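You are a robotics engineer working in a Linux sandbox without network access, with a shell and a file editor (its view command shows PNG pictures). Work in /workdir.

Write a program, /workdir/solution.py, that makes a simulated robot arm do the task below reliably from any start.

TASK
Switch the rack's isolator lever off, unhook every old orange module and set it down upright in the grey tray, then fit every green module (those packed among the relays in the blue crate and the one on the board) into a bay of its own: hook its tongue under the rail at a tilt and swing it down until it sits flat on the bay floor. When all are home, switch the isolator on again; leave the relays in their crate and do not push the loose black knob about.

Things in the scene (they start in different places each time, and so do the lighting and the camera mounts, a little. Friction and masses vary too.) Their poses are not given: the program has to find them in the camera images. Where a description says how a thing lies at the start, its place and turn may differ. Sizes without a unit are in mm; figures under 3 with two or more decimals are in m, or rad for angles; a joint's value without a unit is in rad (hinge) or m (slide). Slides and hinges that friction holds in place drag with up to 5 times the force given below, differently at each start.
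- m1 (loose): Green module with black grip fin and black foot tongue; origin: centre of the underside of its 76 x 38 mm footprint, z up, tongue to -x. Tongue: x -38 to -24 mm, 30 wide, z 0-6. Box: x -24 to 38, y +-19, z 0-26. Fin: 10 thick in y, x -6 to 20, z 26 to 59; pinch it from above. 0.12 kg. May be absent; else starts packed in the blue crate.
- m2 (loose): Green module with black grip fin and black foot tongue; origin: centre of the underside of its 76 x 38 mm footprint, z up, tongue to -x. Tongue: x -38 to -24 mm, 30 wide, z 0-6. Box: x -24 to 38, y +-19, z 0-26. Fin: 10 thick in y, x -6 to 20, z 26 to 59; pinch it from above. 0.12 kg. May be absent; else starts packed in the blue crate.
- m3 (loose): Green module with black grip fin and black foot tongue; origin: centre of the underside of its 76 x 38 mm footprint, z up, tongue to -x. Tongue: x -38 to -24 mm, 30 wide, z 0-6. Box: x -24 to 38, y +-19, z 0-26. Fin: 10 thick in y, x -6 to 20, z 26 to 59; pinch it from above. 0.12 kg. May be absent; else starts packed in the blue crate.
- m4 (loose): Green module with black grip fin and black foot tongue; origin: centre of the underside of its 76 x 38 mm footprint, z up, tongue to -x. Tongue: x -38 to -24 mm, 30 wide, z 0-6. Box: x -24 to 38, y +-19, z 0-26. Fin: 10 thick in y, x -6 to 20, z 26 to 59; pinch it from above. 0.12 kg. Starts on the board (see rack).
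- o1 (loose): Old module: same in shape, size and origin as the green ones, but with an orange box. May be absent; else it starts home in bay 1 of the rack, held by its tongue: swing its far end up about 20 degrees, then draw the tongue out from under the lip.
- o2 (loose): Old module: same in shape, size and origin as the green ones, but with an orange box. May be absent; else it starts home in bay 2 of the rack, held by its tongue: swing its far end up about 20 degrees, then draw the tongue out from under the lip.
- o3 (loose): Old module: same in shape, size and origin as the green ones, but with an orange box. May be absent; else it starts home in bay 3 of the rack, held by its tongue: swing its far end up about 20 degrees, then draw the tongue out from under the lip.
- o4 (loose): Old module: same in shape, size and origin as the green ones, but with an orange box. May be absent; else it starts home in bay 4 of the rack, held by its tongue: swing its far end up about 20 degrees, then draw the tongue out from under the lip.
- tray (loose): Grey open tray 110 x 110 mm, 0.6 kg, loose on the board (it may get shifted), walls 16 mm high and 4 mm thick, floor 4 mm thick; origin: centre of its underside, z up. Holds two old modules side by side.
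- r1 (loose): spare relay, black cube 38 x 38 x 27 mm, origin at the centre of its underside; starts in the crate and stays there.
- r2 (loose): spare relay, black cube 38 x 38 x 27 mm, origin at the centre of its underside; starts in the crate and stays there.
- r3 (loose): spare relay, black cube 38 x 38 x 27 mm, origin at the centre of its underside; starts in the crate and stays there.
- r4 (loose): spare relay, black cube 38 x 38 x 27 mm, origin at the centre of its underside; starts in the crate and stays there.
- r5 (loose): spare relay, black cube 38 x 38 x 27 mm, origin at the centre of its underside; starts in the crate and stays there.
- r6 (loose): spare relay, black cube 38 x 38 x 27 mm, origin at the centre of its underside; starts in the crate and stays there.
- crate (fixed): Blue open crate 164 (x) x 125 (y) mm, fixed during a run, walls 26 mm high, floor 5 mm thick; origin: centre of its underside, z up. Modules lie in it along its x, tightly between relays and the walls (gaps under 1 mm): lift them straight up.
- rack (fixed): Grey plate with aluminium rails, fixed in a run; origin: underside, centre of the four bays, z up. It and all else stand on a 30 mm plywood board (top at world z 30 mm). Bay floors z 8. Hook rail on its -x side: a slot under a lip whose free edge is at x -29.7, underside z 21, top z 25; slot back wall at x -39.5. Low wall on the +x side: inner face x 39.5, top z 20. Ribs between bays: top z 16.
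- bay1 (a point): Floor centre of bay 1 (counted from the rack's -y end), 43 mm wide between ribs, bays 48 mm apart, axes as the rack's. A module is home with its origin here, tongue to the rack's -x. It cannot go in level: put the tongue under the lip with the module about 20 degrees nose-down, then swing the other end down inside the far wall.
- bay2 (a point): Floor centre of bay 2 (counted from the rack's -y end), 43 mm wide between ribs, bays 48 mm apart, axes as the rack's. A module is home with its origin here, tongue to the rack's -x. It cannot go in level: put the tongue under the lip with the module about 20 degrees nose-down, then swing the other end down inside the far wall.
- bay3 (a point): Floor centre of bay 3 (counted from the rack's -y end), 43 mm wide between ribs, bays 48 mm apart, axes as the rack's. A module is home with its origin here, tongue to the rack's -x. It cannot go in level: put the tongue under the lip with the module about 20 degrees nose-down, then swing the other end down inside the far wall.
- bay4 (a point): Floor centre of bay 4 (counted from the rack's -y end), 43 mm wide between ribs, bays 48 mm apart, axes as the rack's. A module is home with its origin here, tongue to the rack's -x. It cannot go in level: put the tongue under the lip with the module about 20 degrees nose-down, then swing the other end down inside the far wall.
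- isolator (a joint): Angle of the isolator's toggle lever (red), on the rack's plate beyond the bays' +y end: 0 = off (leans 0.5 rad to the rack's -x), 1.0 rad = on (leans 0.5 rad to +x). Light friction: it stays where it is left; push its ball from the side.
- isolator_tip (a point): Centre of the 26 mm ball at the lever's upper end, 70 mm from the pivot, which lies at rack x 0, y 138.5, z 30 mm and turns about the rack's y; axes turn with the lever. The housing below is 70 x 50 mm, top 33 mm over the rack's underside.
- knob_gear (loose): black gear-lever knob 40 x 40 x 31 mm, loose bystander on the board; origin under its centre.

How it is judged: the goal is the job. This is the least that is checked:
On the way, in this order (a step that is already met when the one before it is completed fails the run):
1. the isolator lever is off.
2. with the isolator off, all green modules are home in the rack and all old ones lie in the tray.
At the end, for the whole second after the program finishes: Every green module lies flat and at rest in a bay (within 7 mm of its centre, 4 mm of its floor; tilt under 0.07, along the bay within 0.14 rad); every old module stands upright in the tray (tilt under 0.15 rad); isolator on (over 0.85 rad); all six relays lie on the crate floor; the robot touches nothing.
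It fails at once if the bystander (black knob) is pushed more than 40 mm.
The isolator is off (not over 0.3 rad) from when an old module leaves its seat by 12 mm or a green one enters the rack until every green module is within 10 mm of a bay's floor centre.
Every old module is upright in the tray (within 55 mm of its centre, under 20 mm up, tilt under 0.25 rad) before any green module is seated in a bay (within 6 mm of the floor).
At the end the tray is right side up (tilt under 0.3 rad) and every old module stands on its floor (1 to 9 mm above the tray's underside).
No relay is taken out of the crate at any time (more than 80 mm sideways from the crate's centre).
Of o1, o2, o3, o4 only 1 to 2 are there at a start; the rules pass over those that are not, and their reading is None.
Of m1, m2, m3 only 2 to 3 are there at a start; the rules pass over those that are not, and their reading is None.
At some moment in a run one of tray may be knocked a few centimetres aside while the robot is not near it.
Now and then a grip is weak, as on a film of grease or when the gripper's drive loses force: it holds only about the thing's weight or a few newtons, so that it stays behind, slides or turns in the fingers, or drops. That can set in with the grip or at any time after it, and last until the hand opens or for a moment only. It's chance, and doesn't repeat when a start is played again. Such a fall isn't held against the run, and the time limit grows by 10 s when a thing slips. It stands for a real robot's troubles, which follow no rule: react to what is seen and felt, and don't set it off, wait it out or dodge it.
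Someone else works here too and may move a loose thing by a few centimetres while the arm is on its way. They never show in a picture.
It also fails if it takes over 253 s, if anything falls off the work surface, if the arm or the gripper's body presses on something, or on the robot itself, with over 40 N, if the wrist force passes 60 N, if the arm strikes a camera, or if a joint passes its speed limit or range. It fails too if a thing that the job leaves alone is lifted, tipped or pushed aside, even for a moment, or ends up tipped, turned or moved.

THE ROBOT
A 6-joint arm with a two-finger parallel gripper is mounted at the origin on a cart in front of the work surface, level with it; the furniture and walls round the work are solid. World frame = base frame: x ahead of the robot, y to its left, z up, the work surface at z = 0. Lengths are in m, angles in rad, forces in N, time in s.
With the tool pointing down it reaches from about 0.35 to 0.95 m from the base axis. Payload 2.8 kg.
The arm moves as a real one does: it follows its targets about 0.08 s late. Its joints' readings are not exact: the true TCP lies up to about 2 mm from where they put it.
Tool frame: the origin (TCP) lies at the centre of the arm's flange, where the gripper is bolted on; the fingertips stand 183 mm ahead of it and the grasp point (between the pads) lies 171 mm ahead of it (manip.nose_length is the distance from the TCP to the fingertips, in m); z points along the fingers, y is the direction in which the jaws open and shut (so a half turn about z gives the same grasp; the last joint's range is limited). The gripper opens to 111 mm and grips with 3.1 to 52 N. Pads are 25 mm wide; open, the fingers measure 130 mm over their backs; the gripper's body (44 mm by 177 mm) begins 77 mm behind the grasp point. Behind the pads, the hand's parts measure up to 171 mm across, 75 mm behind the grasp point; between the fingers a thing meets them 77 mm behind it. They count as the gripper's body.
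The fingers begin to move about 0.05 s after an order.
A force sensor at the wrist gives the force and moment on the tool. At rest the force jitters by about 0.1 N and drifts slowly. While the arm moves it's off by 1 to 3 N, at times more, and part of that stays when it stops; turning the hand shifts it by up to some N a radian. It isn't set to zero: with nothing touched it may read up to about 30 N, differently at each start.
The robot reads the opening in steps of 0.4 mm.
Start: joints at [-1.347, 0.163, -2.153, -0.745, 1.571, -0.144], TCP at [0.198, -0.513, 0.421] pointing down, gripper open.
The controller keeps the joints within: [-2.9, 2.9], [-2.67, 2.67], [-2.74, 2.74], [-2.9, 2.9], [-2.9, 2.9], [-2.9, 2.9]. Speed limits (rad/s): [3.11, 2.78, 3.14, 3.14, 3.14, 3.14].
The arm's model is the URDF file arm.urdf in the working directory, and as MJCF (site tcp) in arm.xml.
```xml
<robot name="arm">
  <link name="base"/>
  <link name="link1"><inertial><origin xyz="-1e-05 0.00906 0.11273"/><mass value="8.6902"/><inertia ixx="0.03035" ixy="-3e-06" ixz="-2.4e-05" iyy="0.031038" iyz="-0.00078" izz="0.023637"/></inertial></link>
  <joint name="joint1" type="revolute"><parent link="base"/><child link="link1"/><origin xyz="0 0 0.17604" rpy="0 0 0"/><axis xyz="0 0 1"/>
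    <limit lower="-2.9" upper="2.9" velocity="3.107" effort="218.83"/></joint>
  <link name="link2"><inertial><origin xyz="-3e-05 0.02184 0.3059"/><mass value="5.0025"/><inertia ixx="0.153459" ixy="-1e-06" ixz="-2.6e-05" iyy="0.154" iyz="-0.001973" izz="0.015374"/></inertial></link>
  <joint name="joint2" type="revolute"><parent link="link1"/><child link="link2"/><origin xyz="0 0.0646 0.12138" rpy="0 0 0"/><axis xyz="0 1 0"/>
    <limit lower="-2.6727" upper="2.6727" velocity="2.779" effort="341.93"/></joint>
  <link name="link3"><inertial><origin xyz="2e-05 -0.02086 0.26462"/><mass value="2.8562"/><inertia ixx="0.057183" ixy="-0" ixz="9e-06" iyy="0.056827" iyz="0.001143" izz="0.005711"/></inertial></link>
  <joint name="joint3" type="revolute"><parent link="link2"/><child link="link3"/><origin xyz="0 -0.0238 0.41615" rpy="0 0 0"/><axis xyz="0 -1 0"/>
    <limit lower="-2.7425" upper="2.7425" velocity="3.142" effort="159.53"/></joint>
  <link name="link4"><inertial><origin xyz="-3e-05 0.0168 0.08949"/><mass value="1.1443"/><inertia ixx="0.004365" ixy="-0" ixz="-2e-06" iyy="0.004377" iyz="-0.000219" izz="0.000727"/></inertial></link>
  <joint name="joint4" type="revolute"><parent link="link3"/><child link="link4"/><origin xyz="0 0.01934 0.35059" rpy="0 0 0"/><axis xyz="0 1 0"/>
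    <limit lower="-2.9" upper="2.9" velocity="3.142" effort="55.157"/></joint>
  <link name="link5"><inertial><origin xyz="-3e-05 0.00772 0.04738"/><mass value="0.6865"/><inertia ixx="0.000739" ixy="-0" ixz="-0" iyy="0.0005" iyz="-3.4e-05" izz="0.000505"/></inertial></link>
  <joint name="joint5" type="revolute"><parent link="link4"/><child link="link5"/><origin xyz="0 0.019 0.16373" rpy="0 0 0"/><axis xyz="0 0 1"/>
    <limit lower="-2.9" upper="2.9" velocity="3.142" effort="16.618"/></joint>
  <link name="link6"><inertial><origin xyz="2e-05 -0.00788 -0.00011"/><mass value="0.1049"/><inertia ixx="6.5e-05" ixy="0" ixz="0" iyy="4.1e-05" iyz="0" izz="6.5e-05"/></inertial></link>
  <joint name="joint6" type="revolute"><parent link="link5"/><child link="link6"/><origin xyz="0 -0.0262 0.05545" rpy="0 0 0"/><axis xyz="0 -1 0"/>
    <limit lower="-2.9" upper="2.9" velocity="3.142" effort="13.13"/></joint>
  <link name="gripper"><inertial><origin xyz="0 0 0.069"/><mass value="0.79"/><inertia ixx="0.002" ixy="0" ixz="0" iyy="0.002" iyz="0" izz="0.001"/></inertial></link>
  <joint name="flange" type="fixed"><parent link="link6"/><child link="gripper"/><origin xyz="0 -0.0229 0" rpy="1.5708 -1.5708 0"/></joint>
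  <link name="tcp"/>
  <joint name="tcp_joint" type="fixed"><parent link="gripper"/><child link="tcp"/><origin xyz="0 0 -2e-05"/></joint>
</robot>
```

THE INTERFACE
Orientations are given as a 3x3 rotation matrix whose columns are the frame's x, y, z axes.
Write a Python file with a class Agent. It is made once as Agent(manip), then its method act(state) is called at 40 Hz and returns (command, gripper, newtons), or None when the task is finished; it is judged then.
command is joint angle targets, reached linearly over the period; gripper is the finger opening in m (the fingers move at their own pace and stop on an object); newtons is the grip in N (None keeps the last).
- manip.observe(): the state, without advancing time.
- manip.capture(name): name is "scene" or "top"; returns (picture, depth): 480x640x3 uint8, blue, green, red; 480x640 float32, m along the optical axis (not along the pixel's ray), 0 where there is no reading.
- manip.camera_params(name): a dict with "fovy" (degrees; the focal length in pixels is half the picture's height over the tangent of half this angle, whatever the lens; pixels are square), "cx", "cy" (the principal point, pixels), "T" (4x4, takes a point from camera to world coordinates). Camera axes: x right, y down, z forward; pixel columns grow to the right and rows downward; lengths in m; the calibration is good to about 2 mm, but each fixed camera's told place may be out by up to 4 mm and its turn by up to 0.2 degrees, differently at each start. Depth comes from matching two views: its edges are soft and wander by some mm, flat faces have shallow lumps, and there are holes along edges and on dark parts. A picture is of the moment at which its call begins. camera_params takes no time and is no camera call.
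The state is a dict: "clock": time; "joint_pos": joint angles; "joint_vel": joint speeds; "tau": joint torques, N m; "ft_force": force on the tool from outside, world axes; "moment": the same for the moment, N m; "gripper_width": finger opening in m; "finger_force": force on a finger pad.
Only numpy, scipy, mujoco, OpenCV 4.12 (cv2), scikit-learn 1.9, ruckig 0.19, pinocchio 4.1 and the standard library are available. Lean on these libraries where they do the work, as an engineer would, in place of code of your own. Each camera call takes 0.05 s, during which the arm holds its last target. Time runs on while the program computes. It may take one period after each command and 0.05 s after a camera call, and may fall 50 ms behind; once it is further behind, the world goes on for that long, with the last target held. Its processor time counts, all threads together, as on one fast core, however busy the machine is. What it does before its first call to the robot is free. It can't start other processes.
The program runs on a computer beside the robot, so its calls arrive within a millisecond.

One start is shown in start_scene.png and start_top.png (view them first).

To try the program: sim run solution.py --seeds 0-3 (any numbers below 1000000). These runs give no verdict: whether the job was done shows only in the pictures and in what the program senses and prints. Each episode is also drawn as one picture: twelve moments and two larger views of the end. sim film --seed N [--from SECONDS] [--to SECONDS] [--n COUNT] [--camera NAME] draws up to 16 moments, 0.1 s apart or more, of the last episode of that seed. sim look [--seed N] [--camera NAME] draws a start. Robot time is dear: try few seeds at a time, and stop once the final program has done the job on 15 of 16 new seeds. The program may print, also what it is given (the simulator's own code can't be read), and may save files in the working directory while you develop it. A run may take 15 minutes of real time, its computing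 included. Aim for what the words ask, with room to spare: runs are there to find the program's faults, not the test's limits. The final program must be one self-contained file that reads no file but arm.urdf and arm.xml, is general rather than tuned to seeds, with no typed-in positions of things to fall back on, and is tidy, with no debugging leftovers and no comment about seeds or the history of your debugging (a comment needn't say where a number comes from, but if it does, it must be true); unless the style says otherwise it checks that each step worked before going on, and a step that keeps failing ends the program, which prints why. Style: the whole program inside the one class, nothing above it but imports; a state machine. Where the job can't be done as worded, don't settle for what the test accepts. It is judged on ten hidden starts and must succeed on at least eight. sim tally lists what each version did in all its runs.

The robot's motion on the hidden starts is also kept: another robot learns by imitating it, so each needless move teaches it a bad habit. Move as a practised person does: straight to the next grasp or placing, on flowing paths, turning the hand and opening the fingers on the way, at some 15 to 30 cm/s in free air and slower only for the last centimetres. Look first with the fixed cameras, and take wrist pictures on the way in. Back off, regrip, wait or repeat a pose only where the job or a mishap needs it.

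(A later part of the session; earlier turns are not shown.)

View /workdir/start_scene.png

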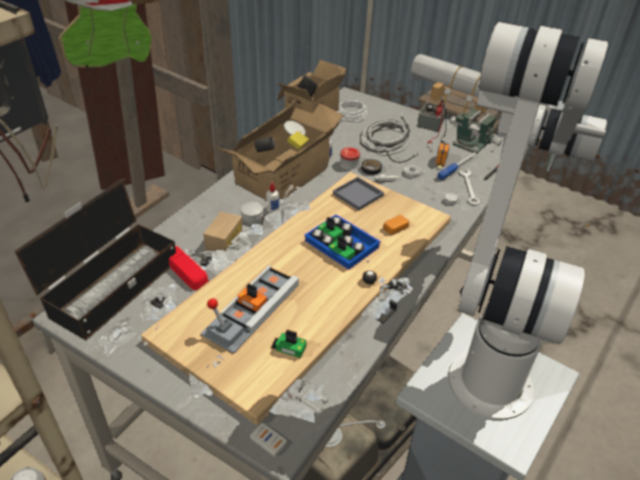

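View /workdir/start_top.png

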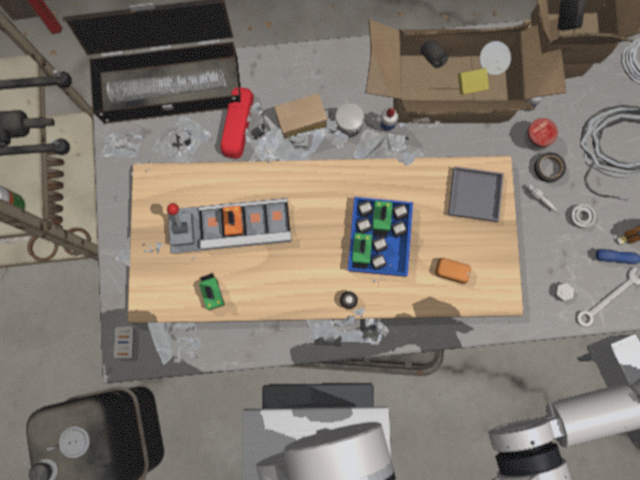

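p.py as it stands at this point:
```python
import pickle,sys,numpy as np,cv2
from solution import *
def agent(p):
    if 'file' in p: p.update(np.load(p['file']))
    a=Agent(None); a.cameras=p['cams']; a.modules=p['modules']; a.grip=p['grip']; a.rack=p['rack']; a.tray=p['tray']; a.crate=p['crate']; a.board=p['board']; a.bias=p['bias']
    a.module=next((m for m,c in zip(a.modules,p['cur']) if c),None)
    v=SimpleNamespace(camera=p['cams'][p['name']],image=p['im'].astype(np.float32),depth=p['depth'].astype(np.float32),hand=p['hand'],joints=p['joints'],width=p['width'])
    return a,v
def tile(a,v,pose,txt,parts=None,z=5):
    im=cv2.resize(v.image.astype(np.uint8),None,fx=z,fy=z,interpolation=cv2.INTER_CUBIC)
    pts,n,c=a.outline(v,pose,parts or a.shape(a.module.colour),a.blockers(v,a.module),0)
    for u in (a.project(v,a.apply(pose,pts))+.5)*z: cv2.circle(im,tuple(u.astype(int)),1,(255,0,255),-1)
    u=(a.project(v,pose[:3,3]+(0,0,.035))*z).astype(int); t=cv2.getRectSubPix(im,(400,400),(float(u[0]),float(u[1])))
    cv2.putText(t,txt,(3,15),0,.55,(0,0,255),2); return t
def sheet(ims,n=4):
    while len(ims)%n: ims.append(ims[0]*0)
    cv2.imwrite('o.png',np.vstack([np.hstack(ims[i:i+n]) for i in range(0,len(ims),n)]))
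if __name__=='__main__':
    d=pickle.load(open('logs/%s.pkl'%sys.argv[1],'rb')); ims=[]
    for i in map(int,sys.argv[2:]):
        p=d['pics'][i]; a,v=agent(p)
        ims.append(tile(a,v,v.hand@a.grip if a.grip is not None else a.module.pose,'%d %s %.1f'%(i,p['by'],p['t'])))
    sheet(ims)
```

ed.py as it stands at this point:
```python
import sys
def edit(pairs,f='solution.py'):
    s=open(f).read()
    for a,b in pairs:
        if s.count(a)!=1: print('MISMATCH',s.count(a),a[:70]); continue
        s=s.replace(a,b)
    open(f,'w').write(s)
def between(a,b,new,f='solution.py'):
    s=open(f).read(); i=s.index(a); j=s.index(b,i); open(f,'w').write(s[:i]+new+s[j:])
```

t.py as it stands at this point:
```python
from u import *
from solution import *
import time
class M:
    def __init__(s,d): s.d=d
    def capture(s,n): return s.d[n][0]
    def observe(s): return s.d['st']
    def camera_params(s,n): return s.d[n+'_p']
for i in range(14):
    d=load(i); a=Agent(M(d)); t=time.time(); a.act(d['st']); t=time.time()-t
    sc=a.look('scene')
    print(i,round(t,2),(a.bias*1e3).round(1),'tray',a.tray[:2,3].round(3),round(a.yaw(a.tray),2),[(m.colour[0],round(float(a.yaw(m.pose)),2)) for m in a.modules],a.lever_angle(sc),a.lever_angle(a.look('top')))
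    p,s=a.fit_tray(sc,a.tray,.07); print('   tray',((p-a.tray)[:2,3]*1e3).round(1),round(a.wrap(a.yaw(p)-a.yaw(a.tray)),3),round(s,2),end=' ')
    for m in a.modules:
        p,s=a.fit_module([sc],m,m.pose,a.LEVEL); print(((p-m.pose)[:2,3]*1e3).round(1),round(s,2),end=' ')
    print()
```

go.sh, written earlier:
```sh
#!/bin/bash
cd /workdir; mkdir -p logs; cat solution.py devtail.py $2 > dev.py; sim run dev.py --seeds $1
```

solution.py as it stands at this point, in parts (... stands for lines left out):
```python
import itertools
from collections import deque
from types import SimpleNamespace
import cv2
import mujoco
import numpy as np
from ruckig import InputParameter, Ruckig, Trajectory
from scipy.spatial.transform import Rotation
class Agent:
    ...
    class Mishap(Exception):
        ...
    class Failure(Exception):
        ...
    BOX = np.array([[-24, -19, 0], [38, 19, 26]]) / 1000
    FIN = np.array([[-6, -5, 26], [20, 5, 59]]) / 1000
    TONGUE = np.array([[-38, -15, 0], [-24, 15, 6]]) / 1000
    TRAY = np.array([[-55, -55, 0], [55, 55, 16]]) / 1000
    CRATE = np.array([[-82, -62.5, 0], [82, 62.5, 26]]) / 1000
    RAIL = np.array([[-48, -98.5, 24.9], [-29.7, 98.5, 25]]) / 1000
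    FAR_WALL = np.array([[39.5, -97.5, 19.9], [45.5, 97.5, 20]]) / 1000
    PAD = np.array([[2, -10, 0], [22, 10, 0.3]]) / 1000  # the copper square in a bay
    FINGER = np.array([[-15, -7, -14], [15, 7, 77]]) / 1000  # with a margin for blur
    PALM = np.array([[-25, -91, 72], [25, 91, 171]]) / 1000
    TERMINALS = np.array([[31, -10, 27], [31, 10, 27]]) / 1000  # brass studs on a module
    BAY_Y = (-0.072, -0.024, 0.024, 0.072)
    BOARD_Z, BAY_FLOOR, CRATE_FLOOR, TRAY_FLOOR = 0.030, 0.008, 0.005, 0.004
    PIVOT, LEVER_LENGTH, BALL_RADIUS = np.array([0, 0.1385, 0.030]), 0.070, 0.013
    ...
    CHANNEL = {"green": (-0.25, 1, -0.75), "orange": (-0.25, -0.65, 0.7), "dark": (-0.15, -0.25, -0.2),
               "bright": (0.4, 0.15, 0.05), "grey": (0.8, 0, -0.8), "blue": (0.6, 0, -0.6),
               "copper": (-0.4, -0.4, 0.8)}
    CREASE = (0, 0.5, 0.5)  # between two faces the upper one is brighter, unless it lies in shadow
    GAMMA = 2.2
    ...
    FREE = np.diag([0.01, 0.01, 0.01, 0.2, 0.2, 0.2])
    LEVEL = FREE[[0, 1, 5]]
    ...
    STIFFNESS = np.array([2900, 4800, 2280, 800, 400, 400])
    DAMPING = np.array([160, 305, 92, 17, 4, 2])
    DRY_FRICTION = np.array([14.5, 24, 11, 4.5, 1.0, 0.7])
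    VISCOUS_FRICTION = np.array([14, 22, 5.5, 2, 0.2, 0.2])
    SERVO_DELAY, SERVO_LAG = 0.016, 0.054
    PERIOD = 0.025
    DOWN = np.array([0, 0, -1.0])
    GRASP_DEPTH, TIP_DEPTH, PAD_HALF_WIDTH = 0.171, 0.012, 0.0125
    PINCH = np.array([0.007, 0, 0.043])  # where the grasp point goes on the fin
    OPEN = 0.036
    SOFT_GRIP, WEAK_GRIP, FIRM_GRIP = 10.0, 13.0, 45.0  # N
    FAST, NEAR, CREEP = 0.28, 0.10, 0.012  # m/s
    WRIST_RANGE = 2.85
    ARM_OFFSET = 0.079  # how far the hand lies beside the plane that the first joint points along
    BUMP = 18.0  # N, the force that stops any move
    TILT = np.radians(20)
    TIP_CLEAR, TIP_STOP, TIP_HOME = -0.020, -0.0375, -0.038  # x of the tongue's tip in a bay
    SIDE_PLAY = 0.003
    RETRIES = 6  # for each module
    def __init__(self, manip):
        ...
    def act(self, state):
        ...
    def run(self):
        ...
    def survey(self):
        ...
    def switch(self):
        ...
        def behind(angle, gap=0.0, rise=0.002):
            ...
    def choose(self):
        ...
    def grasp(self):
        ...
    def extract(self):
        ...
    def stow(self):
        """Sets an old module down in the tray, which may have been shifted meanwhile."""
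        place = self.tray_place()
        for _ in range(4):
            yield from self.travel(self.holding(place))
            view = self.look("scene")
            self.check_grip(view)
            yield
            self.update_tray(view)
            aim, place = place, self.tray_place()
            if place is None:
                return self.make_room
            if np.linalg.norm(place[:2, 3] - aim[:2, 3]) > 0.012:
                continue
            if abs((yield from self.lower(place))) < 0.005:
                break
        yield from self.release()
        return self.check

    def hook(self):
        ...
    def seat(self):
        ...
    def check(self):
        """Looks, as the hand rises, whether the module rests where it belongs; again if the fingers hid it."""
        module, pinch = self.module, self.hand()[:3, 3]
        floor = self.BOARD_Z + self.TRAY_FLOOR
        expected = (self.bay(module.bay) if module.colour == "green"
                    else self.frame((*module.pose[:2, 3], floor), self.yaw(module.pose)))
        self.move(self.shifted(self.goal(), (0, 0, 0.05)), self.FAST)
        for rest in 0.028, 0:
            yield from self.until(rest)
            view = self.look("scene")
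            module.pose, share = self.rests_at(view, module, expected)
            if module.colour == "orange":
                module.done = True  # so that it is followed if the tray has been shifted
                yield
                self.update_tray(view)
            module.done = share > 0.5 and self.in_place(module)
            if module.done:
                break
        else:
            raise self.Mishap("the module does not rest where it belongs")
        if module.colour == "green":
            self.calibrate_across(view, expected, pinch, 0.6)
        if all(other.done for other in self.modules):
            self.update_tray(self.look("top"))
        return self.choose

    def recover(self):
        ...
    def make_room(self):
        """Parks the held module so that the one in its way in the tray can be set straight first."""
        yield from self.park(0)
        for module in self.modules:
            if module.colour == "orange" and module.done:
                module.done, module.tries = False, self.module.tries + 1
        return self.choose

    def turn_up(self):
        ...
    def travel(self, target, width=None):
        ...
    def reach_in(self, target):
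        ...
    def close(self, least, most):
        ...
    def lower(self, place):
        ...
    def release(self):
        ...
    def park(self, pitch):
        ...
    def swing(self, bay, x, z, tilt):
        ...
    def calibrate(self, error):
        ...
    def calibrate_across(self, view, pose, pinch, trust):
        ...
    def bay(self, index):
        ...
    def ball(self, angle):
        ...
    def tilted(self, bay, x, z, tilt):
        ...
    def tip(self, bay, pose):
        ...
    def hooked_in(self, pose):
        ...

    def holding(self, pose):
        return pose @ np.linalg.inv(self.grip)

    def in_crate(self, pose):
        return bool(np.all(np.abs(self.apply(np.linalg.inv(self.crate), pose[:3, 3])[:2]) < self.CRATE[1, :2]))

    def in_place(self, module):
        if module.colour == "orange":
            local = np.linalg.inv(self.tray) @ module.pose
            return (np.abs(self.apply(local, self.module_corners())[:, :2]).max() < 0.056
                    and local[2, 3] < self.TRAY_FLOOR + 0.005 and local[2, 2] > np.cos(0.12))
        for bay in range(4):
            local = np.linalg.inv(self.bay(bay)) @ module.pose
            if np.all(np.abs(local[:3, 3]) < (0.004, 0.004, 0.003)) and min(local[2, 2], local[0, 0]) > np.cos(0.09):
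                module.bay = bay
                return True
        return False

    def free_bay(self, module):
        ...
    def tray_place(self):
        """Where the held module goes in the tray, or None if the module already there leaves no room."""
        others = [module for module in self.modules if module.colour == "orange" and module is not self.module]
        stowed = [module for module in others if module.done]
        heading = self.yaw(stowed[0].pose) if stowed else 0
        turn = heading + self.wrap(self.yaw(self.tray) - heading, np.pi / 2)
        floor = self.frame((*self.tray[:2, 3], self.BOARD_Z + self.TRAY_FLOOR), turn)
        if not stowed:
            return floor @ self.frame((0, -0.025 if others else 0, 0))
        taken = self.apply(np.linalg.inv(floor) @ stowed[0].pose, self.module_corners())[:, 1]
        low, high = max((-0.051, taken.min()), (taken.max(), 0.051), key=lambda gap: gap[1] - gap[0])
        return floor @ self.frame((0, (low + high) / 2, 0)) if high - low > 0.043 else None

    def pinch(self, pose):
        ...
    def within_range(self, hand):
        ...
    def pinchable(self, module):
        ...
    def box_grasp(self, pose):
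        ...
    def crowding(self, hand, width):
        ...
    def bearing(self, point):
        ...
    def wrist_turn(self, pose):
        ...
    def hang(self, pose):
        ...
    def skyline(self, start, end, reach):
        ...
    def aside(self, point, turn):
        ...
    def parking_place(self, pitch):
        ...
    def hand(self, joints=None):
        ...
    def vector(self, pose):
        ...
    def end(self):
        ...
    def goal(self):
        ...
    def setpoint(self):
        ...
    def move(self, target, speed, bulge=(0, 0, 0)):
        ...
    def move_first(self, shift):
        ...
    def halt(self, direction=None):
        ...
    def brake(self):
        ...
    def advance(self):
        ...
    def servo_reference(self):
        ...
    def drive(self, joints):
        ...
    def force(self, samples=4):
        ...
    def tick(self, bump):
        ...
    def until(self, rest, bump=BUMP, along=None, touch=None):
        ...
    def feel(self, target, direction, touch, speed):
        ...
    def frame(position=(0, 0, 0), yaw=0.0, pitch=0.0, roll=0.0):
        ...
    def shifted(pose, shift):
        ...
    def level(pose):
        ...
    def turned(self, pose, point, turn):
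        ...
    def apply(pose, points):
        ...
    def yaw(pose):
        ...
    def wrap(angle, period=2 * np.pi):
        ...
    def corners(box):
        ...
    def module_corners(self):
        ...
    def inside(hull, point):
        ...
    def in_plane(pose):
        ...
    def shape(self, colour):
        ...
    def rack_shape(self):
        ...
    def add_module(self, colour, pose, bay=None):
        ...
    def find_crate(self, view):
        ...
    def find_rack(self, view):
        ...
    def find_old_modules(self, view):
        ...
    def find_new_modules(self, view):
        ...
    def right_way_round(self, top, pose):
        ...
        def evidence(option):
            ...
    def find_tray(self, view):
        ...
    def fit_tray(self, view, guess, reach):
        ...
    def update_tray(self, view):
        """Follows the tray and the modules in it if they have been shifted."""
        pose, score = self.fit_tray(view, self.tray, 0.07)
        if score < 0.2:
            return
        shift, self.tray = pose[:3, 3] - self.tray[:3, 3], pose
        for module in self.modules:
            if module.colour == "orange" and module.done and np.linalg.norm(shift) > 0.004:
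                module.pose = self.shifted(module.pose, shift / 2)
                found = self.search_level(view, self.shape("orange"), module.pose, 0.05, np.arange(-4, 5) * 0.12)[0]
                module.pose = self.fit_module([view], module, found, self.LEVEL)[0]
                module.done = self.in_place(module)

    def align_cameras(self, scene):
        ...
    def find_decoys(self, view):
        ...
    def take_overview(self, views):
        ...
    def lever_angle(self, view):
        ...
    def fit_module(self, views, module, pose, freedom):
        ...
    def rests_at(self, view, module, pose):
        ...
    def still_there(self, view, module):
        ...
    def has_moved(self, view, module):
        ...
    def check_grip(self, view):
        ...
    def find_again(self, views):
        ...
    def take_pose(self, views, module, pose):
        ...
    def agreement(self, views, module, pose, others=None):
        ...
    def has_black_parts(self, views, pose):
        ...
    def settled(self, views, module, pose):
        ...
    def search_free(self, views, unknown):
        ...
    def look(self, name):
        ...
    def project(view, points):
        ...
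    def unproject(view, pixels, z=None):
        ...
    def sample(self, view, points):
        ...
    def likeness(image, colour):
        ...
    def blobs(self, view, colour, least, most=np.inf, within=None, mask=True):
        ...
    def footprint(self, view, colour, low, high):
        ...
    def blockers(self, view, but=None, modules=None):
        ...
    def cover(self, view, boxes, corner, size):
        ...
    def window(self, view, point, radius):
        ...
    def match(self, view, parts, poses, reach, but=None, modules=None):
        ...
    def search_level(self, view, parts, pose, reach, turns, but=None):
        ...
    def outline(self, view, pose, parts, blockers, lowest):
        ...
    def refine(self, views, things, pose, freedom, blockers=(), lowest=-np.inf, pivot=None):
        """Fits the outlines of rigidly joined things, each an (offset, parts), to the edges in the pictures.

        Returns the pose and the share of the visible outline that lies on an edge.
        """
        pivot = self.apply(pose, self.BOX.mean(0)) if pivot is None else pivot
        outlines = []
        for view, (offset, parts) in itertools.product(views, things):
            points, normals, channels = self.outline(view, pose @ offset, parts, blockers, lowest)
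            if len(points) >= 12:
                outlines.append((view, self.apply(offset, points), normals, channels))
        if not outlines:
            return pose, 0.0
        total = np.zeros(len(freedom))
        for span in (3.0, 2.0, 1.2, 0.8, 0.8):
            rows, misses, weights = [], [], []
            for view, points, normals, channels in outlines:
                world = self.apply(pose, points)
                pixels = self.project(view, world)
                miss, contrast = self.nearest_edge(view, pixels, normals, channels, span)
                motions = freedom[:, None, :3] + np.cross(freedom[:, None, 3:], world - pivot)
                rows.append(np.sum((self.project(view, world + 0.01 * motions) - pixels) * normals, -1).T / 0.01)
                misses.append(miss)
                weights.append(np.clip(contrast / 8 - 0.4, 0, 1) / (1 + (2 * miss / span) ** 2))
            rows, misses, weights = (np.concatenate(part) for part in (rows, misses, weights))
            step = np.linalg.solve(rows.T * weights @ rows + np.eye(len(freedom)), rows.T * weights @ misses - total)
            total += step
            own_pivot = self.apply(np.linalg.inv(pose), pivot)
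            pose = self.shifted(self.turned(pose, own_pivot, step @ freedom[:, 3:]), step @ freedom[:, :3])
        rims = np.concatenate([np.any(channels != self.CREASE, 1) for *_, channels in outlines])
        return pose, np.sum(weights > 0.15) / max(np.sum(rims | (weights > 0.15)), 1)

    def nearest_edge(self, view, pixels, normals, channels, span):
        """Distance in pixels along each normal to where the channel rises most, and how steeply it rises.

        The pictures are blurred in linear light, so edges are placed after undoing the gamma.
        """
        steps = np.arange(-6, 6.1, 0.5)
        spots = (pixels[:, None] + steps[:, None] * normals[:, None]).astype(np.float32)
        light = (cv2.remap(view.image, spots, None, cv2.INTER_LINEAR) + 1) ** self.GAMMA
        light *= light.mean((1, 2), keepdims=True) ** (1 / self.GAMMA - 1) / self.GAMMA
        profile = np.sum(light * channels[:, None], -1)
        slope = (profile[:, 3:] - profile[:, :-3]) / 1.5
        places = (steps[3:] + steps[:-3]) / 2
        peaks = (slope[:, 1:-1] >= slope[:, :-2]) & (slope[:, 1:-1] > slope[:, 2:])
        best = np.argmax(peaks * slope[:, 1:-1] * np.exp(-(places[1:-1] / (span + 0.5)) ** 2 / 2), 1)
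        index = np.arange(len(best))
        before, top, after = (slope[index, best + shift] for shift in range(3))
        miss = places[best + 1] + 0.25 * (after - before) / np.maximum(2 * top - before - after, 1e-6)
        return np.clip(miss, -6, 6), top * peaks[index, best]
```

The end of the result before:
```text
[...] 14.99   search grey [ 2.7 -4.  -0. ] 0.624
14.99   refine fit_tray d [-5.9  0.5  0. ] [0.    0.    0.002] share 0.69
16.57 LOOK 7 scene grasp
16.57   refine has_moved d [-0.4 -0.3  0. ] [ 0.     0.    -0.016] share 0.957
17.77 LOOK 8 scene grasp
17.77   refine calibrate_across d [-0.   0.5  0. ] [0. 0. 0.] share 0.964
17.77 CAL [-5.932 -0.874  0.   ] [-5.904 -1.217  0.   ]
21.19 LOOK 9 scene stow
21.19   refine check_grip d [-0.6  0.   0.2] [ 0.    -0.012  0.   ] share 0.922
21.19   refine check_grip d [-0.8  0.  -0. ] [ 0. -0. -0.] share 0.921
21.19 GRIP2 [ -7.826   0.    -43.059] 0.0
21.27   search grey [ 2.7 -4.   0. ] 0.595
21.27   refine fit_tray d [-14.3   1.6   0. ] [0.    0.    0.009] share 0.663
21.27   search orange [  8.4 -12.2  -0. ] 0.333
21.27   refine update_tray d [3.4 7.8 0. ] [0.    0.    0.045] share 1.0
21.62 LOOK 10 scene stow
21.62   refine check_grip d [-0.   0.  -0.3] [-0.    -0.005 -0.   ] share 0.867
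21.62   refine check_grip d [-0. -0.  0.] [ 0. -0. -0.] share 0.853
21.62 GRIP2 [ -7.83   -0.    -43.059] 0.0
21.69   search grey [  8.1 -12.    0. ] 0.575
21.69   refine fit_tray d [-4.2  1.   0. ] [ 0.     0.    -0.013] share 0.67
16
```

```bash
cd /workdir && cat > stop.py <<'E'

Dev=Agent
class Agent(Dev):
    def lower(s,p):
        if s.state['clock']>20: s.look('top'); raise s.Failure('test ends here')
        return (yield from super().lower(p))
E
./go.sh 311 stop.py; cat > tr.py <<'E'
from p import *
d=pickle.load(open('logs/%s.pkl'%sys.argv[1],'rb')); P=d['pics']; ims=[]
tray=P[2]['tray']
for i in map(int,sys.argv[2:]):
    a,v=agent(P[i])
    if a.tray is None: a.cameras=P[2]['cams']; v.camera=a.cameras[P[i]['name']]; a.modules=P[2]['modules']
    ims.append(tile(a,v,tray,'%d survey'%i,[(a.TRAY,'grey')],4))
    p,s=a.fit_tray(v,tray,.07); ims.append(tile(a,v,p,'%d fit %s'%(i,((p-tray)[:2,3]*1e3).round(1)),[(a.TRAY,'grey')],4))
sheet(ims)
E
python tr.py 261136 0 1 5 6 9 10
```

View /workdir/o.png

```text
seed 311: ran (23.04 s, 0.12 s of it while the program computed)
  peaks (forces smoothed over 0.04 s; joint_speed as a share of its limit): {'wrist_N': 9.92, 'joint_speed': 0.33}
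  printed:
    Stopped: test ends here.
    key 261136 done [False, np.False_, False, False, False] tries [0, 0, 0, 0, 0] lever 0 bias [-5.9 -1.2  0. ]
seed 311 drawn, picture: /workdir/pics/film_68_311.png
1 run
```

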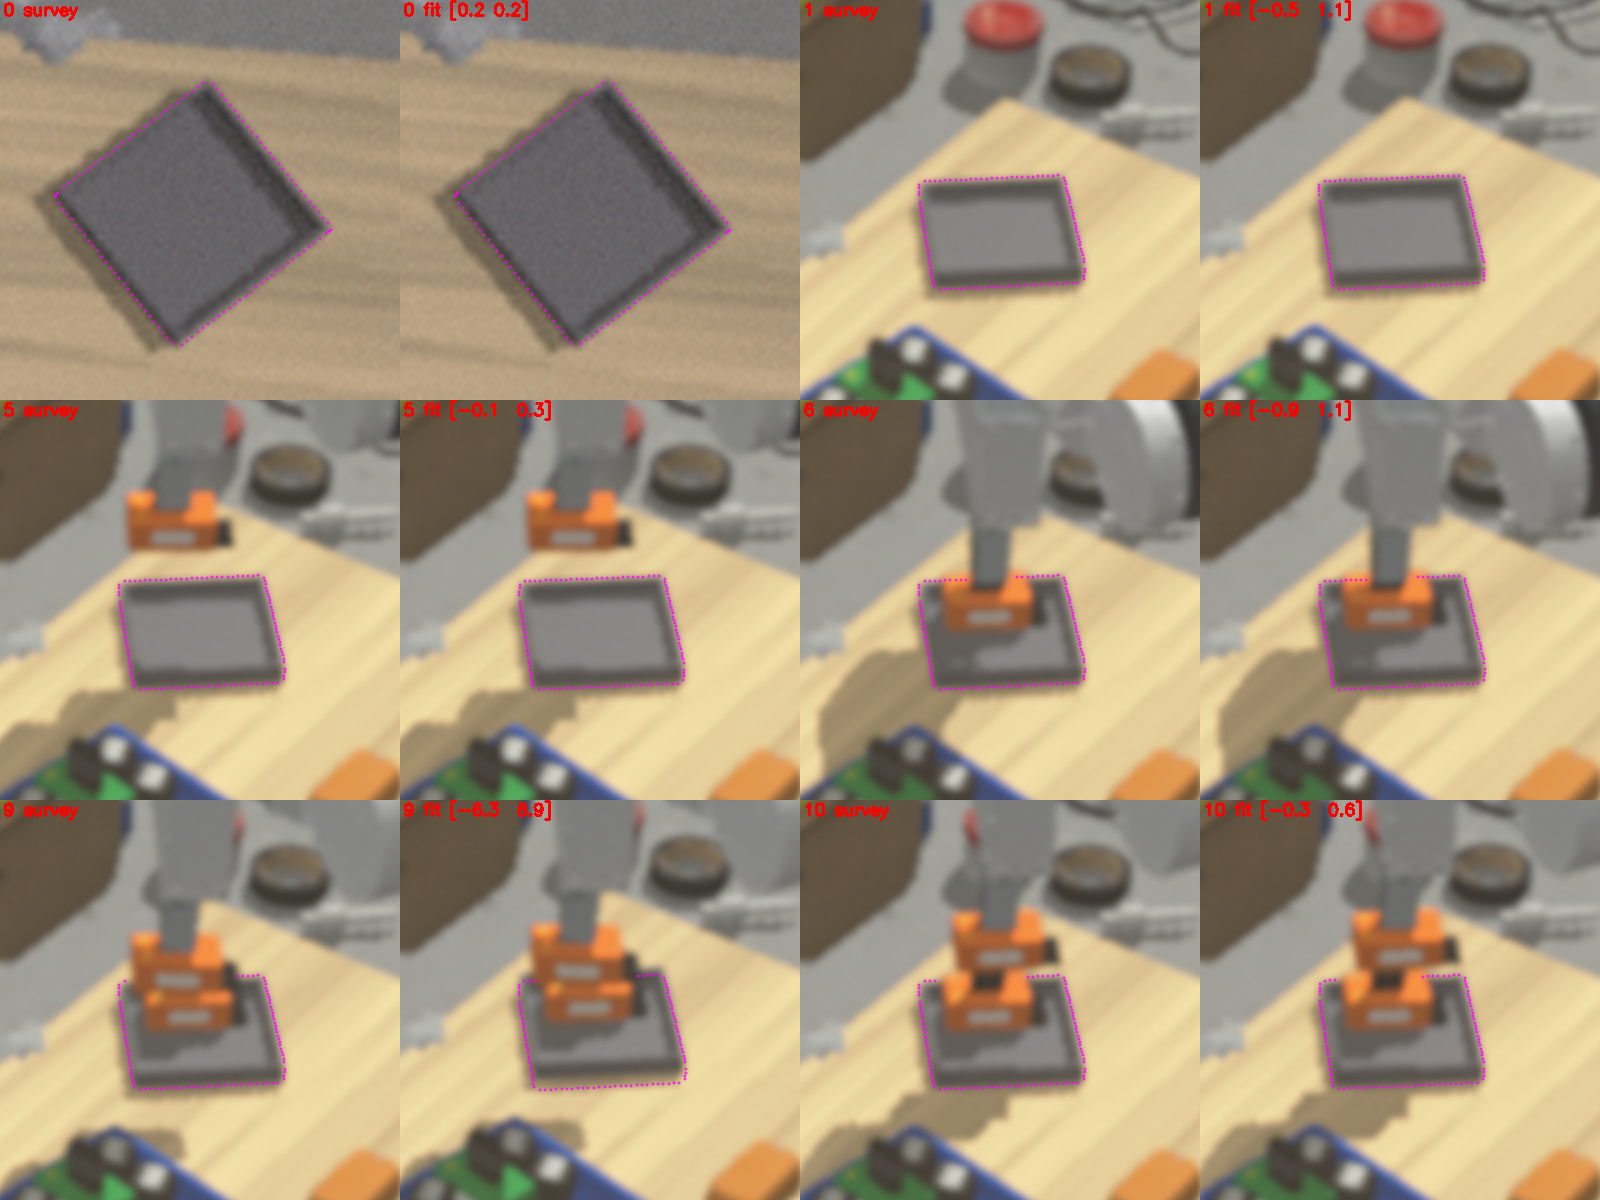

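```bash
cd /workdir && cat > t3.py <<'E'
from p import *
import glob,os
cases=[]
for f in sorted(glob.glob('logs/*.pkl')):
    d=pickle.load(open(f,'rb')); P=d['pics']
    try:
        truths=[P[2]['tray']]
        for p in P[2:]:
            if p['name']=='top':
                a,v=agent(p); q,s=a.fit_tray(v,p['tray'],.07)
                if s>.3 and np.linalg.norm((q-truths[0])[:2,3])>.006: truths.append(q); break
    except Exception as e: print(f,e); continue
    for i,p in enumerate(P):
        m=next((m for m,c in zip(p['modules'],p['cur']) if c),None)
        if p['name']=='scene' and p['by'] in('stow','check') and m.colour=='orange': cases.append((f,i,p,truths))
print(len(cases))
for ch in [(.8,0,-.8),(1,0,-.7),(1.3,0,-.7),(1.6,0,-.7),(2,0,-.75),(2.5,0,-.8),(2,-1,0),(2.6,-.6,-.5)]:
    Agent.CHANNEL['grey']=ch; E=[];S=[];bad=[]
    for f,i,p,tr in cases:
        a,v=agent(p); q,s=a.fit_tray(v,tr[0],.07); e=min(np.linalg.norm((q-t)[:2,3]) for t in tr)*1e3; E.append(e); S.append(s)
        if e>4 or s<.2: bad.append((f[5:11],i,round(e,1),round(s,2)))
    print(ch,'median %.1f p90 %.1f max %.1f'%(np.median(E),np.percentile(E,90),max(E)),[(a,b,float(c),float(d)) for a,b,c,d in bad])
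E
python t3.py
```

```text
55
(0.8, 0, -0.8) median 1.1 p90 2.0 max 10.9 [('261136', 9, 10.9, 0.59)]
(1, 0, -0.7) median 1.2 p90 2.2 max 9.0 [('261136', 9, 9.0, 0.59)]
(1.3, 0, -0.7) median 1.3 p90 2.4 max 3.0 []
(1.6, 0, -0.7) median 1.6 p90 3.4 max 19.8 [('240054', 9, 2.4, 0.0), ('244010', 10, 5.4, 0.7), ('244010', 18, 7.4, 0.0), ('247675', 6, 5.3, 0.0), ('261136', 9, 19.8, 0.59)]
(2, 0, -0.75) median 2.6 p90 19.8 max 22.1 [('240054', 9, 22.1, 0.45), ('240054', 10, 22.0, 0.47), ('244010', 10, 15.8, 0.7), ('244010', 11, 14.3, 0.0), ('244010', 18, 10.8, 0.0), ('244010', 19, 2.9, 0.0), ('247675', 5, 4.2, 0.0), ('247675', 6, 13.0, 0.54), ('247714', 21, 12.2, 0.0), ('253318', 9, 10.0, 0.79), ('253318', 10, 20.6, 0.64), ('253318', 13, 21.2, 0.59), ('253318', 14, 16.5, 0.0), ('261136', 6, 19.7, 0.62), ('261136', 9, 19.8, 0.59), ('261136', 10, 20.3, 0.58), ('273884', 6, 8.0, 0.59), ('273884', 9, 1.0, 0.0), ('273927', 7, 4.8, 0.6), ('273927', 10, 2.2, 0.0)]
(2.5, 0, -0.8) median 13.7 p90 20.8 max 22.5 [('240054', 5, 20.2, 0.0), ('240054', 6, 20.3, 0.0), ('240054', 9, 22.5, 0.45), ('240054', 10, 22.1, 0.47), ('240054', 11, 14.3, 0.0), ('244010', 10, 21.7, 0.7), ('244010', 11, 20.1, 0.64), ('244010', 18, 16.7, 0.0), ('244010', 19, 20.0, 0.56), ('244010', 20, 17.6, 0.45), ('247675', 5, 8.3, 0.0), ('247675', 6, 10.8, 0.0), ('247714', 11, 5.1, 0.0), ('247714', 12, 5.0, 0.0), ('247714', 13, 13.5, 0.0), ('247714', 20, 13.7, 0.0), ('247714', 21, 15.7, 0.0), ('253318', 9, 15.2, 0.0), ('253318', 10, 20.9, 0.0), ('253318', 13, 22.0, 0.0), ('253318', 14, 20.5, 0.0), ('256339', 11, 4.7, 0.0), ('258094', 5, 20.8, 0.7), ('258094', 6, 18.8, 0.0), ('261136', 5, 21.0, 0.0), ('261136', 6, 19.9, 0.62), ('261136', 9, 19.8, 0.59), ('261136', 10, 20.8, 0.58), ('269854', 5, 3.2, 0.0), ('269854', 6, 4.2, 0.0), ('271462', 10, 15.5, 0.0), ('271462', 11, 6.2, 0.0), ('273884', 5, 18.1, 0.0), ('273884', 6, 13.1, 0.0), ('273884', 9, 9.1, 0.0), ('273884', 10, 5.2, 0.0), ('273927', 5, 12.9, 0.0), ('273927',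 6, 19.8, 0.0), ('273927', 7, 18.0, 0.0), ('273927', 10, 17.7, 0.0), ('273927', 11, 17.6, 0.0)]
(2, -1, 0) median 4.2 p90 19.3 max 22.7 [('240054', 5, 16.1, 0.0), ('240054', 6, 18.7, 0.0), ('240054', 9, 22.7, 0.0), ('240054', 10, 22.5, 0.0), ('240054', 11, 10.4, 0.0), ('244010', 10, 15.7, 0.0), ('244010', 11, 14.3, 0.0), ('244010', 18, 8.7, 0.0), ('247675', 5, 4.9, 0.72), ('247675', 6, 6.1, 0.0), ('247714', 11, 5.8, 0.0), ('247714', 12, 2.7, 0.0), ('247714', 21, 13.3, 0.0), ('253318', 9, 4.6, 0.79), ('253318', 10, 19.1, 0.64), ('253318', 13, 20.8, 0.59), ('256339', 5, 4.2, 0.76), ('256339', 6, 4.6, 0.73), ('261136', 5, 4.5, 0.82), ('261136', 6, 19.5, 0.62), ('261136', 9, 19.8, 0.59), ('261136', 10, 20.1, 0.58), ('269854', 6, 1.4, 0.0), ('271462', 10, 14.6, 0.0), ('271462', 11, 9.6, 0.0), ('273927', 5, 18.1, 0.0), ('273927', 6, 10.2, 0.0), ('273927', 7, 10.4, 0.0), ('273927', 10, 18.5, 0.0), ('273927', 11, 17.8, 0.0)]
(2.6, -0.6, -0.5) median 3.2 p90 19.7 max 22.4 [('240054', 5, 4.4, 0.8), ('240054', 6, 17.1, 0.64), ('240054', 9, 22.4, 0.0), ('240054', 10, 22.0, 0.47), ('244010', 10, 15.3, 0.7), ('244010', 11, 14.2, 0.0), ('244010', 18, 10.5, 0.0), ('244010', 19, 9.3, 0.0), ('247675', 5, 4.0, 0.0), ('247675', 6, 10.6, 0.0), ('247714', 21, 13.4, 0.0), ('253318', 9, 6.7, 0.79), ('253318', 10, 20.3, 0.64), ('253318', 13, 21.0, 0.59), ('253318', 14, 14.0, 0.47), ('261136', 6, 19.5, 0.62), ('261136', 9, 19.8, 0.59), ('261136', 10, 20.1, 0.58), ('273884', 6, 5.8, 0.59), ('273927', 7, 7.8, 0.0), ('273927', 10, 16.7, 0.0), ('273927', 11, 12.5, 0.0)]
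```

```bash
cd /workdir && cat > t4.py <<'E'
exec(open('t3.py').read().split('print(len(cases))')[0])
import time
rng=np.random.default_rng(0)
def fit(a,v,guess,steps):
    parts=[(a.TRAY,'grey')]; bl=a.blockers(v)
    pose,score=a.search_level(v,parts,guess,.07,np.radians(np.arange(-45,45,9)))
    away=(pose-v.camera.pose)[:3,3]*(1,1,0); away/=np.linalg.norm(away)
    fits=[a.refine([v],[(np.eye(4),parts)],a.shifted(pose,s*away),a.LEVEL,bl) for s in steps]
    return max(fits,key=lambda f:f[1])[0],fits
for ch in [(.8,0,-.8),(1.1,0,-.75)]:
  for steps in [(0,),(0,.008),(0,.008,-.008),(.004,)]:
    Agent.CHANNEL['grey']=ch; E=[];bad=[]; rng=np.random.default_rng(0); t0=time.process_time()
    for f,i,p,tr in cases:
      a,v=agent(p)
      for k in range(4):
        g=a.shifted(tr[0],np.r_[rng.uniform(-.02,.02,2),0]); g=a.turned(g,(0,0,0),(0,0,rng.uniform(-.1,.1)))
        q,fits=fit(a,v,g,steps); e=min(np.linalg.norm((q-t)[:2,3]) for t in tr)*1e3; E.append(e)
        if e>4: bad.append((f[5:11],i,float(round(e,1)),[float(round(s,2)) for _,s in fits]))
    print(ch,steps,'median %.1f p90 %.1f max %.1f'%(np.median(E),np.percentile(E,90),max(E)),'%.3f s'%((time.process_time()-t0)/len(E)),len(bad),bad[:5])
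E
python t4.py
```

```text
(0.8, 0, -0.8) (0,) median 1.1 p90 2.1 max 11.2 0.011 s 4 [('261136', 9, 11.0, [0.65]), ('261136', 9, 11.2, [0.64]), ('261136', 9, 11.0, [0.65]), ('261136', 9, 10.9, [0.65])]
(0.8, 0, -0.8) (0, 0.008) median 1.1 p90 2.1 max 11.2 0.014 s 4 [('261136', 9, 11.0, [0.65, 0.65]), ('261136', 9, 11.2, [0.64, 0.64]), ('261136', 9, 11.0, [0.65, 0.6]), ('261136', 9, 10.9, [0.65, 0.53])]
(0.8, 0, -0.8) (0, 0.008, -0.008) median 1.1 p90 2.1 max 11.2 0.017 s 4 [('261136', 9, 11.0, [0.65, 0.65, 0.64]), ('261136', 9, 11.2, [0.64, 0.64, 0.64]), ('261136', 9, 11.0, [0.65, 0.6, 0.64]), ('261136', 9, 11.1, [0.65, 0.53, 0.65])]
(0.8, 0, -0.8) (0.004,) median 1.1 p90 2.2 max 11.1 0.011 s 4 [('261136', 9, 10.7, [0.65]), ('261136', 9, 11.1, [0.65]), ('261136', 9, 10.7, [0.66]), ('261136', 9, 9.3, [0.6])]
(1.1, 0, -0.75) (0,) median 1.2 p90 2.2 max 10.2 0.011 s 4 [('261136', 9, 9.6, [0.73]), ('261136', 9, 10.2, [0.75]), ('261136', 9, 9.7, [0.72]), ('261136', 9, 7.8, [0.65])]
(1.1, 0, -0.75) (0, 0.008) median 1.2 p90 2.2 max 10.2 0.014 s 3 [('261136', 9, 9.6, [0.73, 0.65]), ('261136', 9, 10.2, [0.75, 0.64]), ('261136', 9, 9.7, [0.72, 0.65])]
(1.1, 0, -0.75) (0, 0.008, -0.008) median 1.2 p90 2.2 max 10.5 0.017 s 4 [('261136', 9, 10.5, [0.73, 0.65, 0.74]), ('261136', 9, 10.2, [0.75, 0.64, 0.75]), ('261136', 9, 10.5, [0.72, 0.65, 0.73]), ('261136', 9, 10.3, [0.65, 0.66, 0.73])]
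(1.1, 0, -0.75) (0.004,) median 1.2 p90 2.3 max 8.5 0.012 s 3 [('261136', 9, 8.5, [0.65]), ('261136', 9, 7.8, [0.61]), ('261136', 9, 6.7, [0.56])]
```

```bash
cd /workdir && cat > t5.py <<'E'
exec(open('t3.py').read().split('print(len(cases))')[0])
import inspect,textwrap,solution
src=textwrap.dedent(inspect.getsource(Agent.nearest_edge))
for pw in (0,.3,.5,.7,1):
  for ch in [(.8,0,-.8),(1,0,-.75)]:
    ns=dict(vars(solution)); exec(src.replace("    profile =","    light *= (light.mean((1,2),keepdims=True)/light.mean(2,keepdims=True))**%f\n    profile ="%pw),ns); Agent.nearest_edge=ns['nearest_edge']
    Agent.CHANNEL['grey']=ch; E=[];bad=[];S=[]; rng=np.random.default_rng(0)
    for f,i,p,tr in cases:
      a,v=agent(p)
      for k in range(3):
        g=a.shifted(tr[0],np.r_[rng.uniform(-.02,.02,2),0]); g=a.turned(g,(0,0,0),(0,0,rng.uniform(-.1,.1)))
        q,s=a.search_level(v,[(a.TRAY,'grey')],g,.07,np.radians(np.arange(-45,45,9))); q,s=a.refine([v],[(np.eye(4),[(a.TRAY,'grey')])],q,a.LEVEL,a.blockers(v))
        e=min(np.linalg.norm((q-t)[:2,3]) for t in tr)*1e3; E.append(e); S.append(s)
        if e>4: bad.append((f[5:11],i,float(round(e,1))))
    print(pw,ch,'median %.1f p90 %.1f max %.1f minshare %.2f'%(np.median(E),np.percentile(E,90),max(E),min(S)),len(bad),bad[:4])
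E
python t5.py
```

```text
0 (0.8, 0, -0.8) median 1.1 p90 2.1 max 11.1 minshare 0.62 3 [('261136', 9, 11.1), ('261136', 9, 11.1), ('261136', 9, 10.9)]
0 (1, 0, -0.75) median 1.2 p90 2.2 max 10.6 minshare 0.66 3 [('261136', 9, 10.5), ('261136', 9, 10.6), ('261136', 9, 9.5)]
0.3 (0.8, 0, -0.8) median 1.4 p90 3.0 max 3.8 minshare 0.68 0 []
0.3 (1, 0, -0.75) median 1.5 p90 3.2 max 4.2 minshare 0.66 3 [('247675', 6, 4.1), ('247675', 6, 4.2), ('247675', 6, 4.1)]
0.5 (0.8, 0, -0.8) median 1.8 p90 4.3 max 5.7 minshare 0.65 36 [('240054', 6, 4.5), ('240054', 6, 4.6), ('240054', 6, 4.3), ('240054', 9, 4.9)]
0.5 (1, 0, -0.75) median 2.1 p90 4.8 max 6.4 minshare 0.64 40 [('240054', 6, 5.1), ('240054', 6, 5.1), ('240054', 6, 5.0), ('240054', 9, 5.5)]
0.7 (0.8, 0, -0.8) median 2.9 p90 6.3 max 8.1 minshare 0.45 67 [('240054', 6, 7.1), ('240054', 6, 7.2), ('240054', 6, 7.4), ('240054', 9, 7.4)]
0.7 (1, 0, -0.75) median 3.1 p90 6.7 max 8.7 minshare 0.44 73 [('240054', 6, 7.7), ('240054', 6, 7.8), ('240054', 6, 8.0), ('240054', 9, 8.0)]
1 (0.8, 0, -0.8) median 5.0 p90 8.8 max 10.7 minshare 0.29 105 [('240054', 5, 5.7), ('240054', 6, 9.9), ('240054', 6, 10.3), ('240054', 6, 10.4)]
1 (1, 0, -0.75) median 5.0 p90 8.8 max 10.7 minshare 0.29 106 [('240054', 5, 5.7), ('240054', 6, 9.9), ('240054', 6, 10.3), ('240054', 6, 10.4)]
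```

```bash
cd /workdir && cp solution.py v13.py && cat > e.py <<'E'
from ed import *
edit([
("""        The pictures are blurred in linear light, so edges are placed after undoing the gamma.
""","""        The pictures are blurred in linear light, so edges are placed after undoing the gamma. The
        tray's walls often stand against their own shadow, so on its edges dark samples are raised.
"""),
("""        profile = np.sum(light""","""        boost = 0.3 * np.all(channels == self.CHANNEL["grey"], 1)[:, None, None]
        light *= (light.mean((1, 2), keepdims=True) / light.mean(2, keepdims=True)) ** boost
        profile = np.sum(light"""),
("""                module.done = True  # so that it is followed if the tray has been shifted
""",""),
("""        stowed = [module for module in others if module.done]
""","""        stowed = self.in_tray()
"""),
("""    def in_place(self, module):
""",'''    def in_tray(self):
        """The old modules that are on or in the tray, however they lie."""
        return [module for module in self.modules
                if module.colour == "orange" and (module is not self.module or self.grip is None)
                and np.abs(self.apply(np.linalg.inv(self.tray), module.pose[:3, 3])[:2]).max() < 0.07]

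    def in_place(self, module):
'''),
("""        others = [module for module in self.modules if module.colour == "orange" and module is not self.module]
""",""),
("""            return floor @ self.frame((0, -0.025 if others else 0, 0))
""","""            alone = sum(module.colour == "orange" for module in self.modules) == 1
            return floor @ self.frame((0, 0 if alone else -0.025, 0))
"""),
("""        yield from self.park(0)
        for module in self.modules:
            if module.colour == "orange" and module.done:
                module.done, module.tries = False, self.module.tries + 1
        return self.choose
""","""        for module in self.in_tray():
            module.done, module.tries = False, self.module.tries + 1
        yield from self.park(0)
        return self.choose
"""),
("""        place = self.tray_place()
        for _ in range(4):
            yield from self.travel(self.holding(place))
""","""        place = self.tray_place()
        if place is None:
            return self.make_room
        for _ in range(4):
            yield from self.travel(self.holding(place))
"""),
("""        shift, self.tray = pose[:3, 3] - self.tray[:3, 3], pose
        for module in self.modules:
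            if module.colour == "orange" and module.done and np.linalg.norm(shift) > 0.004:
""","""        stowed = [module for module in self.in_tray() if self.level(module.pose)]
        shift, self.tray = pose[:3, 3] - self.tray[:3, 3], pose
        for module in stowed:
            if np.linalg.norm(shift) > 0.004:
"""),
("""                module.pose = self.fit_module([view], module, found, self.LEVEL)[0]
                module.done = self.in_place(module)
""","""                module.pose = self.fit_module([view], module, found, self.LEVEL)[0]
            module.done = module is not self.module and self.in_place(module)
"""),
])
E
python e.py; awk 'length>120{print FNR" "length}' solution.py; python t3.py | head -2; python t.py 2>&1 | tail -16; sed -n '/    def stow/,/    def hook/p;/    def tray_place/,/    def pinch(/p;/    def update_tray/,/    def align/p' solution.py
```

```text
55
(0.8, 0, -0.8) median 1.4 p90 2.9 max 3.5 []
6 0.15 [1.4 0.4 0. ] tray [ 0.498 -0.343] -0.44 [('o', -0.05), ('o', -0.05), ('g', -0.04), ('g', -0.04), ('g', -0.04), ('g', -0.43)] 0.9800000000000002 0.9800000000000003
   tray [-0.7  0.3] -0.003 0.84 [0.  0.2] 0.97 [-0.2  0.4] 1.0 [-0.  -0.4] 0.95 [0.3 0.5] 0.83 [ 0.4 -0.5] 0.92 [-0.1 -0.2] 0.99 
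7 0.14 [-2.9  0.8  0. ] tray [ 0.585 -0.354] -0.49 [('o', -0.11), ('o', -0.11), ('g', -1.23), ('g', 0.13), ('g', 0.13)] 0.9520000000000002 0.8800000000000001
   tray [-0.2 -1.1] -0.019 0.76 [-0.3  0.3] 1.0 [-0.2  0.2] 0.95 [0.7 0.5] 0.99 [ 0.  -0.5] 0.97 [-0.1 -0.3] 0.88 
8 0.13 [ 2.9 -0.6  0. ] tray [ 0.589 -0.376] -0.27 [('o', 0.11), ('g', -0.04), ('g', -2.89), ('g', -0.04), ('g', -0.04)] 1.0100000000000002 0.9200000000000004
   tray [ 0.9 -2.6] -0.014 0.64 [-0.9  0.6] 1.0 [-0.3 -0.8] 0.97 [0.2 0.8] 1.0 [ 0.8 -0.9] 0.96 [0.4 0.1] 0.85 
9 0.13 [-3.6  1.4  0. ] tray [ 0.542 -0.342] -0.25 [('o', 0.11), ('o', 0.11), ('g', -0.89), ('g', 0.19), ('g', 0.19)] 0.9700000000000003 0.9400000000000003
   tray [-0.1 -0.9] 0.002 0.82 [0.4 0.1] 0.99 [0.  0.4] 0.98 [-0.3  0.1] 0.94 [-0.2  0.1] 0.93 [ 0.1 -0.3] 0.97 
10 0.13 [-0.3  0.2  0. ] tray [ 0.586 -0.378] -0.15 [('o', -0.14), ('o', -0.14), ('g', 0.14), ('g', 0.14), ('g', -0.48)] 0.9700000000000003 0.9200000000000003
   tray [ 0.6 -1.6] -0.003 0.59 [-0.1  0.2] 0.93 [-0.1  0.2] 0.93 [ 0.6 -0.4] 0.87 [-0.6  0. ] 0.86 [ 0.4 -0.2] 0.82 
11 0.13 [0.5 0.7 0. ] tray [ 0.588 -0.307] 0.39 [('o', -0.19), ('g', -2.05), ('g', -0.15), ('g', -0.15)] 0.95 0.9300000000000003
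   tray [ 0.9 -1.9] -0.002 0.85 [-0.1  0.2] 1.0 [-0.   0.2] 0.96 [ 0.3 -1.1] 0.92 [0.  0.7] 0.92 
12 0.16 [ 0.  -1.9  0. ] tray [ 0.517 -0.36 ] -0.84 [('o', -0.13), ('o', -0.13), ('g', 2.76), ('g', -0.13), ('g', -0.13), ('g', -0.13)] 1.0100000000000002 0.9000000000000002
   tray [ 0.1 -1.6] -0.003 0.73 [-0.4  0.4] 0.95 [-0.4  0.4] 0.95 [-0.1  0.4] 0.82 [-0.3 -0.7] 0.97 [0.3 0.2] 0.82 [ 0.8 -0.7] 0.93 
13 0.12 [-1.4 -0.6  0. ] tray [ 0.51  -0.317] -0.46 [('o', -0.1), ('g', -0.2), ('g', 1.0), ('g', -0.2)] 0.9200000000000002 0.9500000000000002
   tray [ 0.4 -0.9] 0.003 0.83 [-0.1  0.3] 1.0 [-0.1 -0.7] 0.99 [0.2 0.3] 0.97 [-0.1 -0.2] 0.95 
    def stow(self):
        """Sets an old module down in the tray, which may have been shifted meanwhile."""
        place = self.tray_place()
        if place is None:
            return self.make_room
        for _ in range(4):
            yield from self.travel(self.holding(place))
            view = self.look("scene")
            self.check_grip(view)
            yield
            self.update_tray(view)
            aim, place = place, self.tray_place()
            if place is None:
                return self.make_room
            if np.linalg.norm(place[:2, 3] - aim[:2, 3]) > 0.012:
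                continue
            if abs((yield from self.lower(place))) < 0.005:
                break
        yield from self.release()
        return self.check

    def hook(self):
    def tray_place(self):
        """Where the held module goes in the tray, or None if the module already there leaves no room."""
        stowed = self.in_tray()
        heading = self.yaw(stowed[0].pose) if stowed else 0
        turn = heading + self.wrap(self.yaw(self.tray) - heading, np.pi / 2)
        floor = self.frame((*self.tray[:2, 3], self.BOARD_Z + self.TRAY_FLOOR), turn)
        if not stowed:
            alone = sum(module.colour == "orange" for module in self.modules) == 1
            return floor @ self.frame((0, 0 if alone else -0.025, 0))
        taken = self.apply(np.linalg.inv(floor) @ stowed[0].pose, self.module_corners())[:, 1]
        low, high = max((-0.051, taken.min()), (taken.max(), 0.051), key=lambda gap: gap[1] - gap[0])
        return floor @ self.frame((0, (low + high) / 2, 0)) if high - low > 0.043 else None

    def pinch(self, pose):
    def update_tray(self, view):
        """Follows the tray and the modules in it if they have been shifted."""
        pose, score = self.fit_tray(view, self.tray, 0.07)
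        if score < 0.2:
            return
        stowed = [module for module in self.in_tray() if self.level(module.pose)]
        shift, self.tray = pose[:3, 3] - self.tray[:3, 3], pose
        for module in stowed:
            if np.linalg.norm(shift) > 0.004:
                module.pose = self.shifted(module.pose, shift / 2)
                found = self.search_level(view, self.shape("orange"), module.pose, 0.05, np.arange(-4, 5) * 0.12)[0]
                module.pose = self.fit_module([view], module, found, self.LEVEL)[0]
            module.done = module is not self.module and self.in_place(module)

    def align_cameras(self, scene):
```

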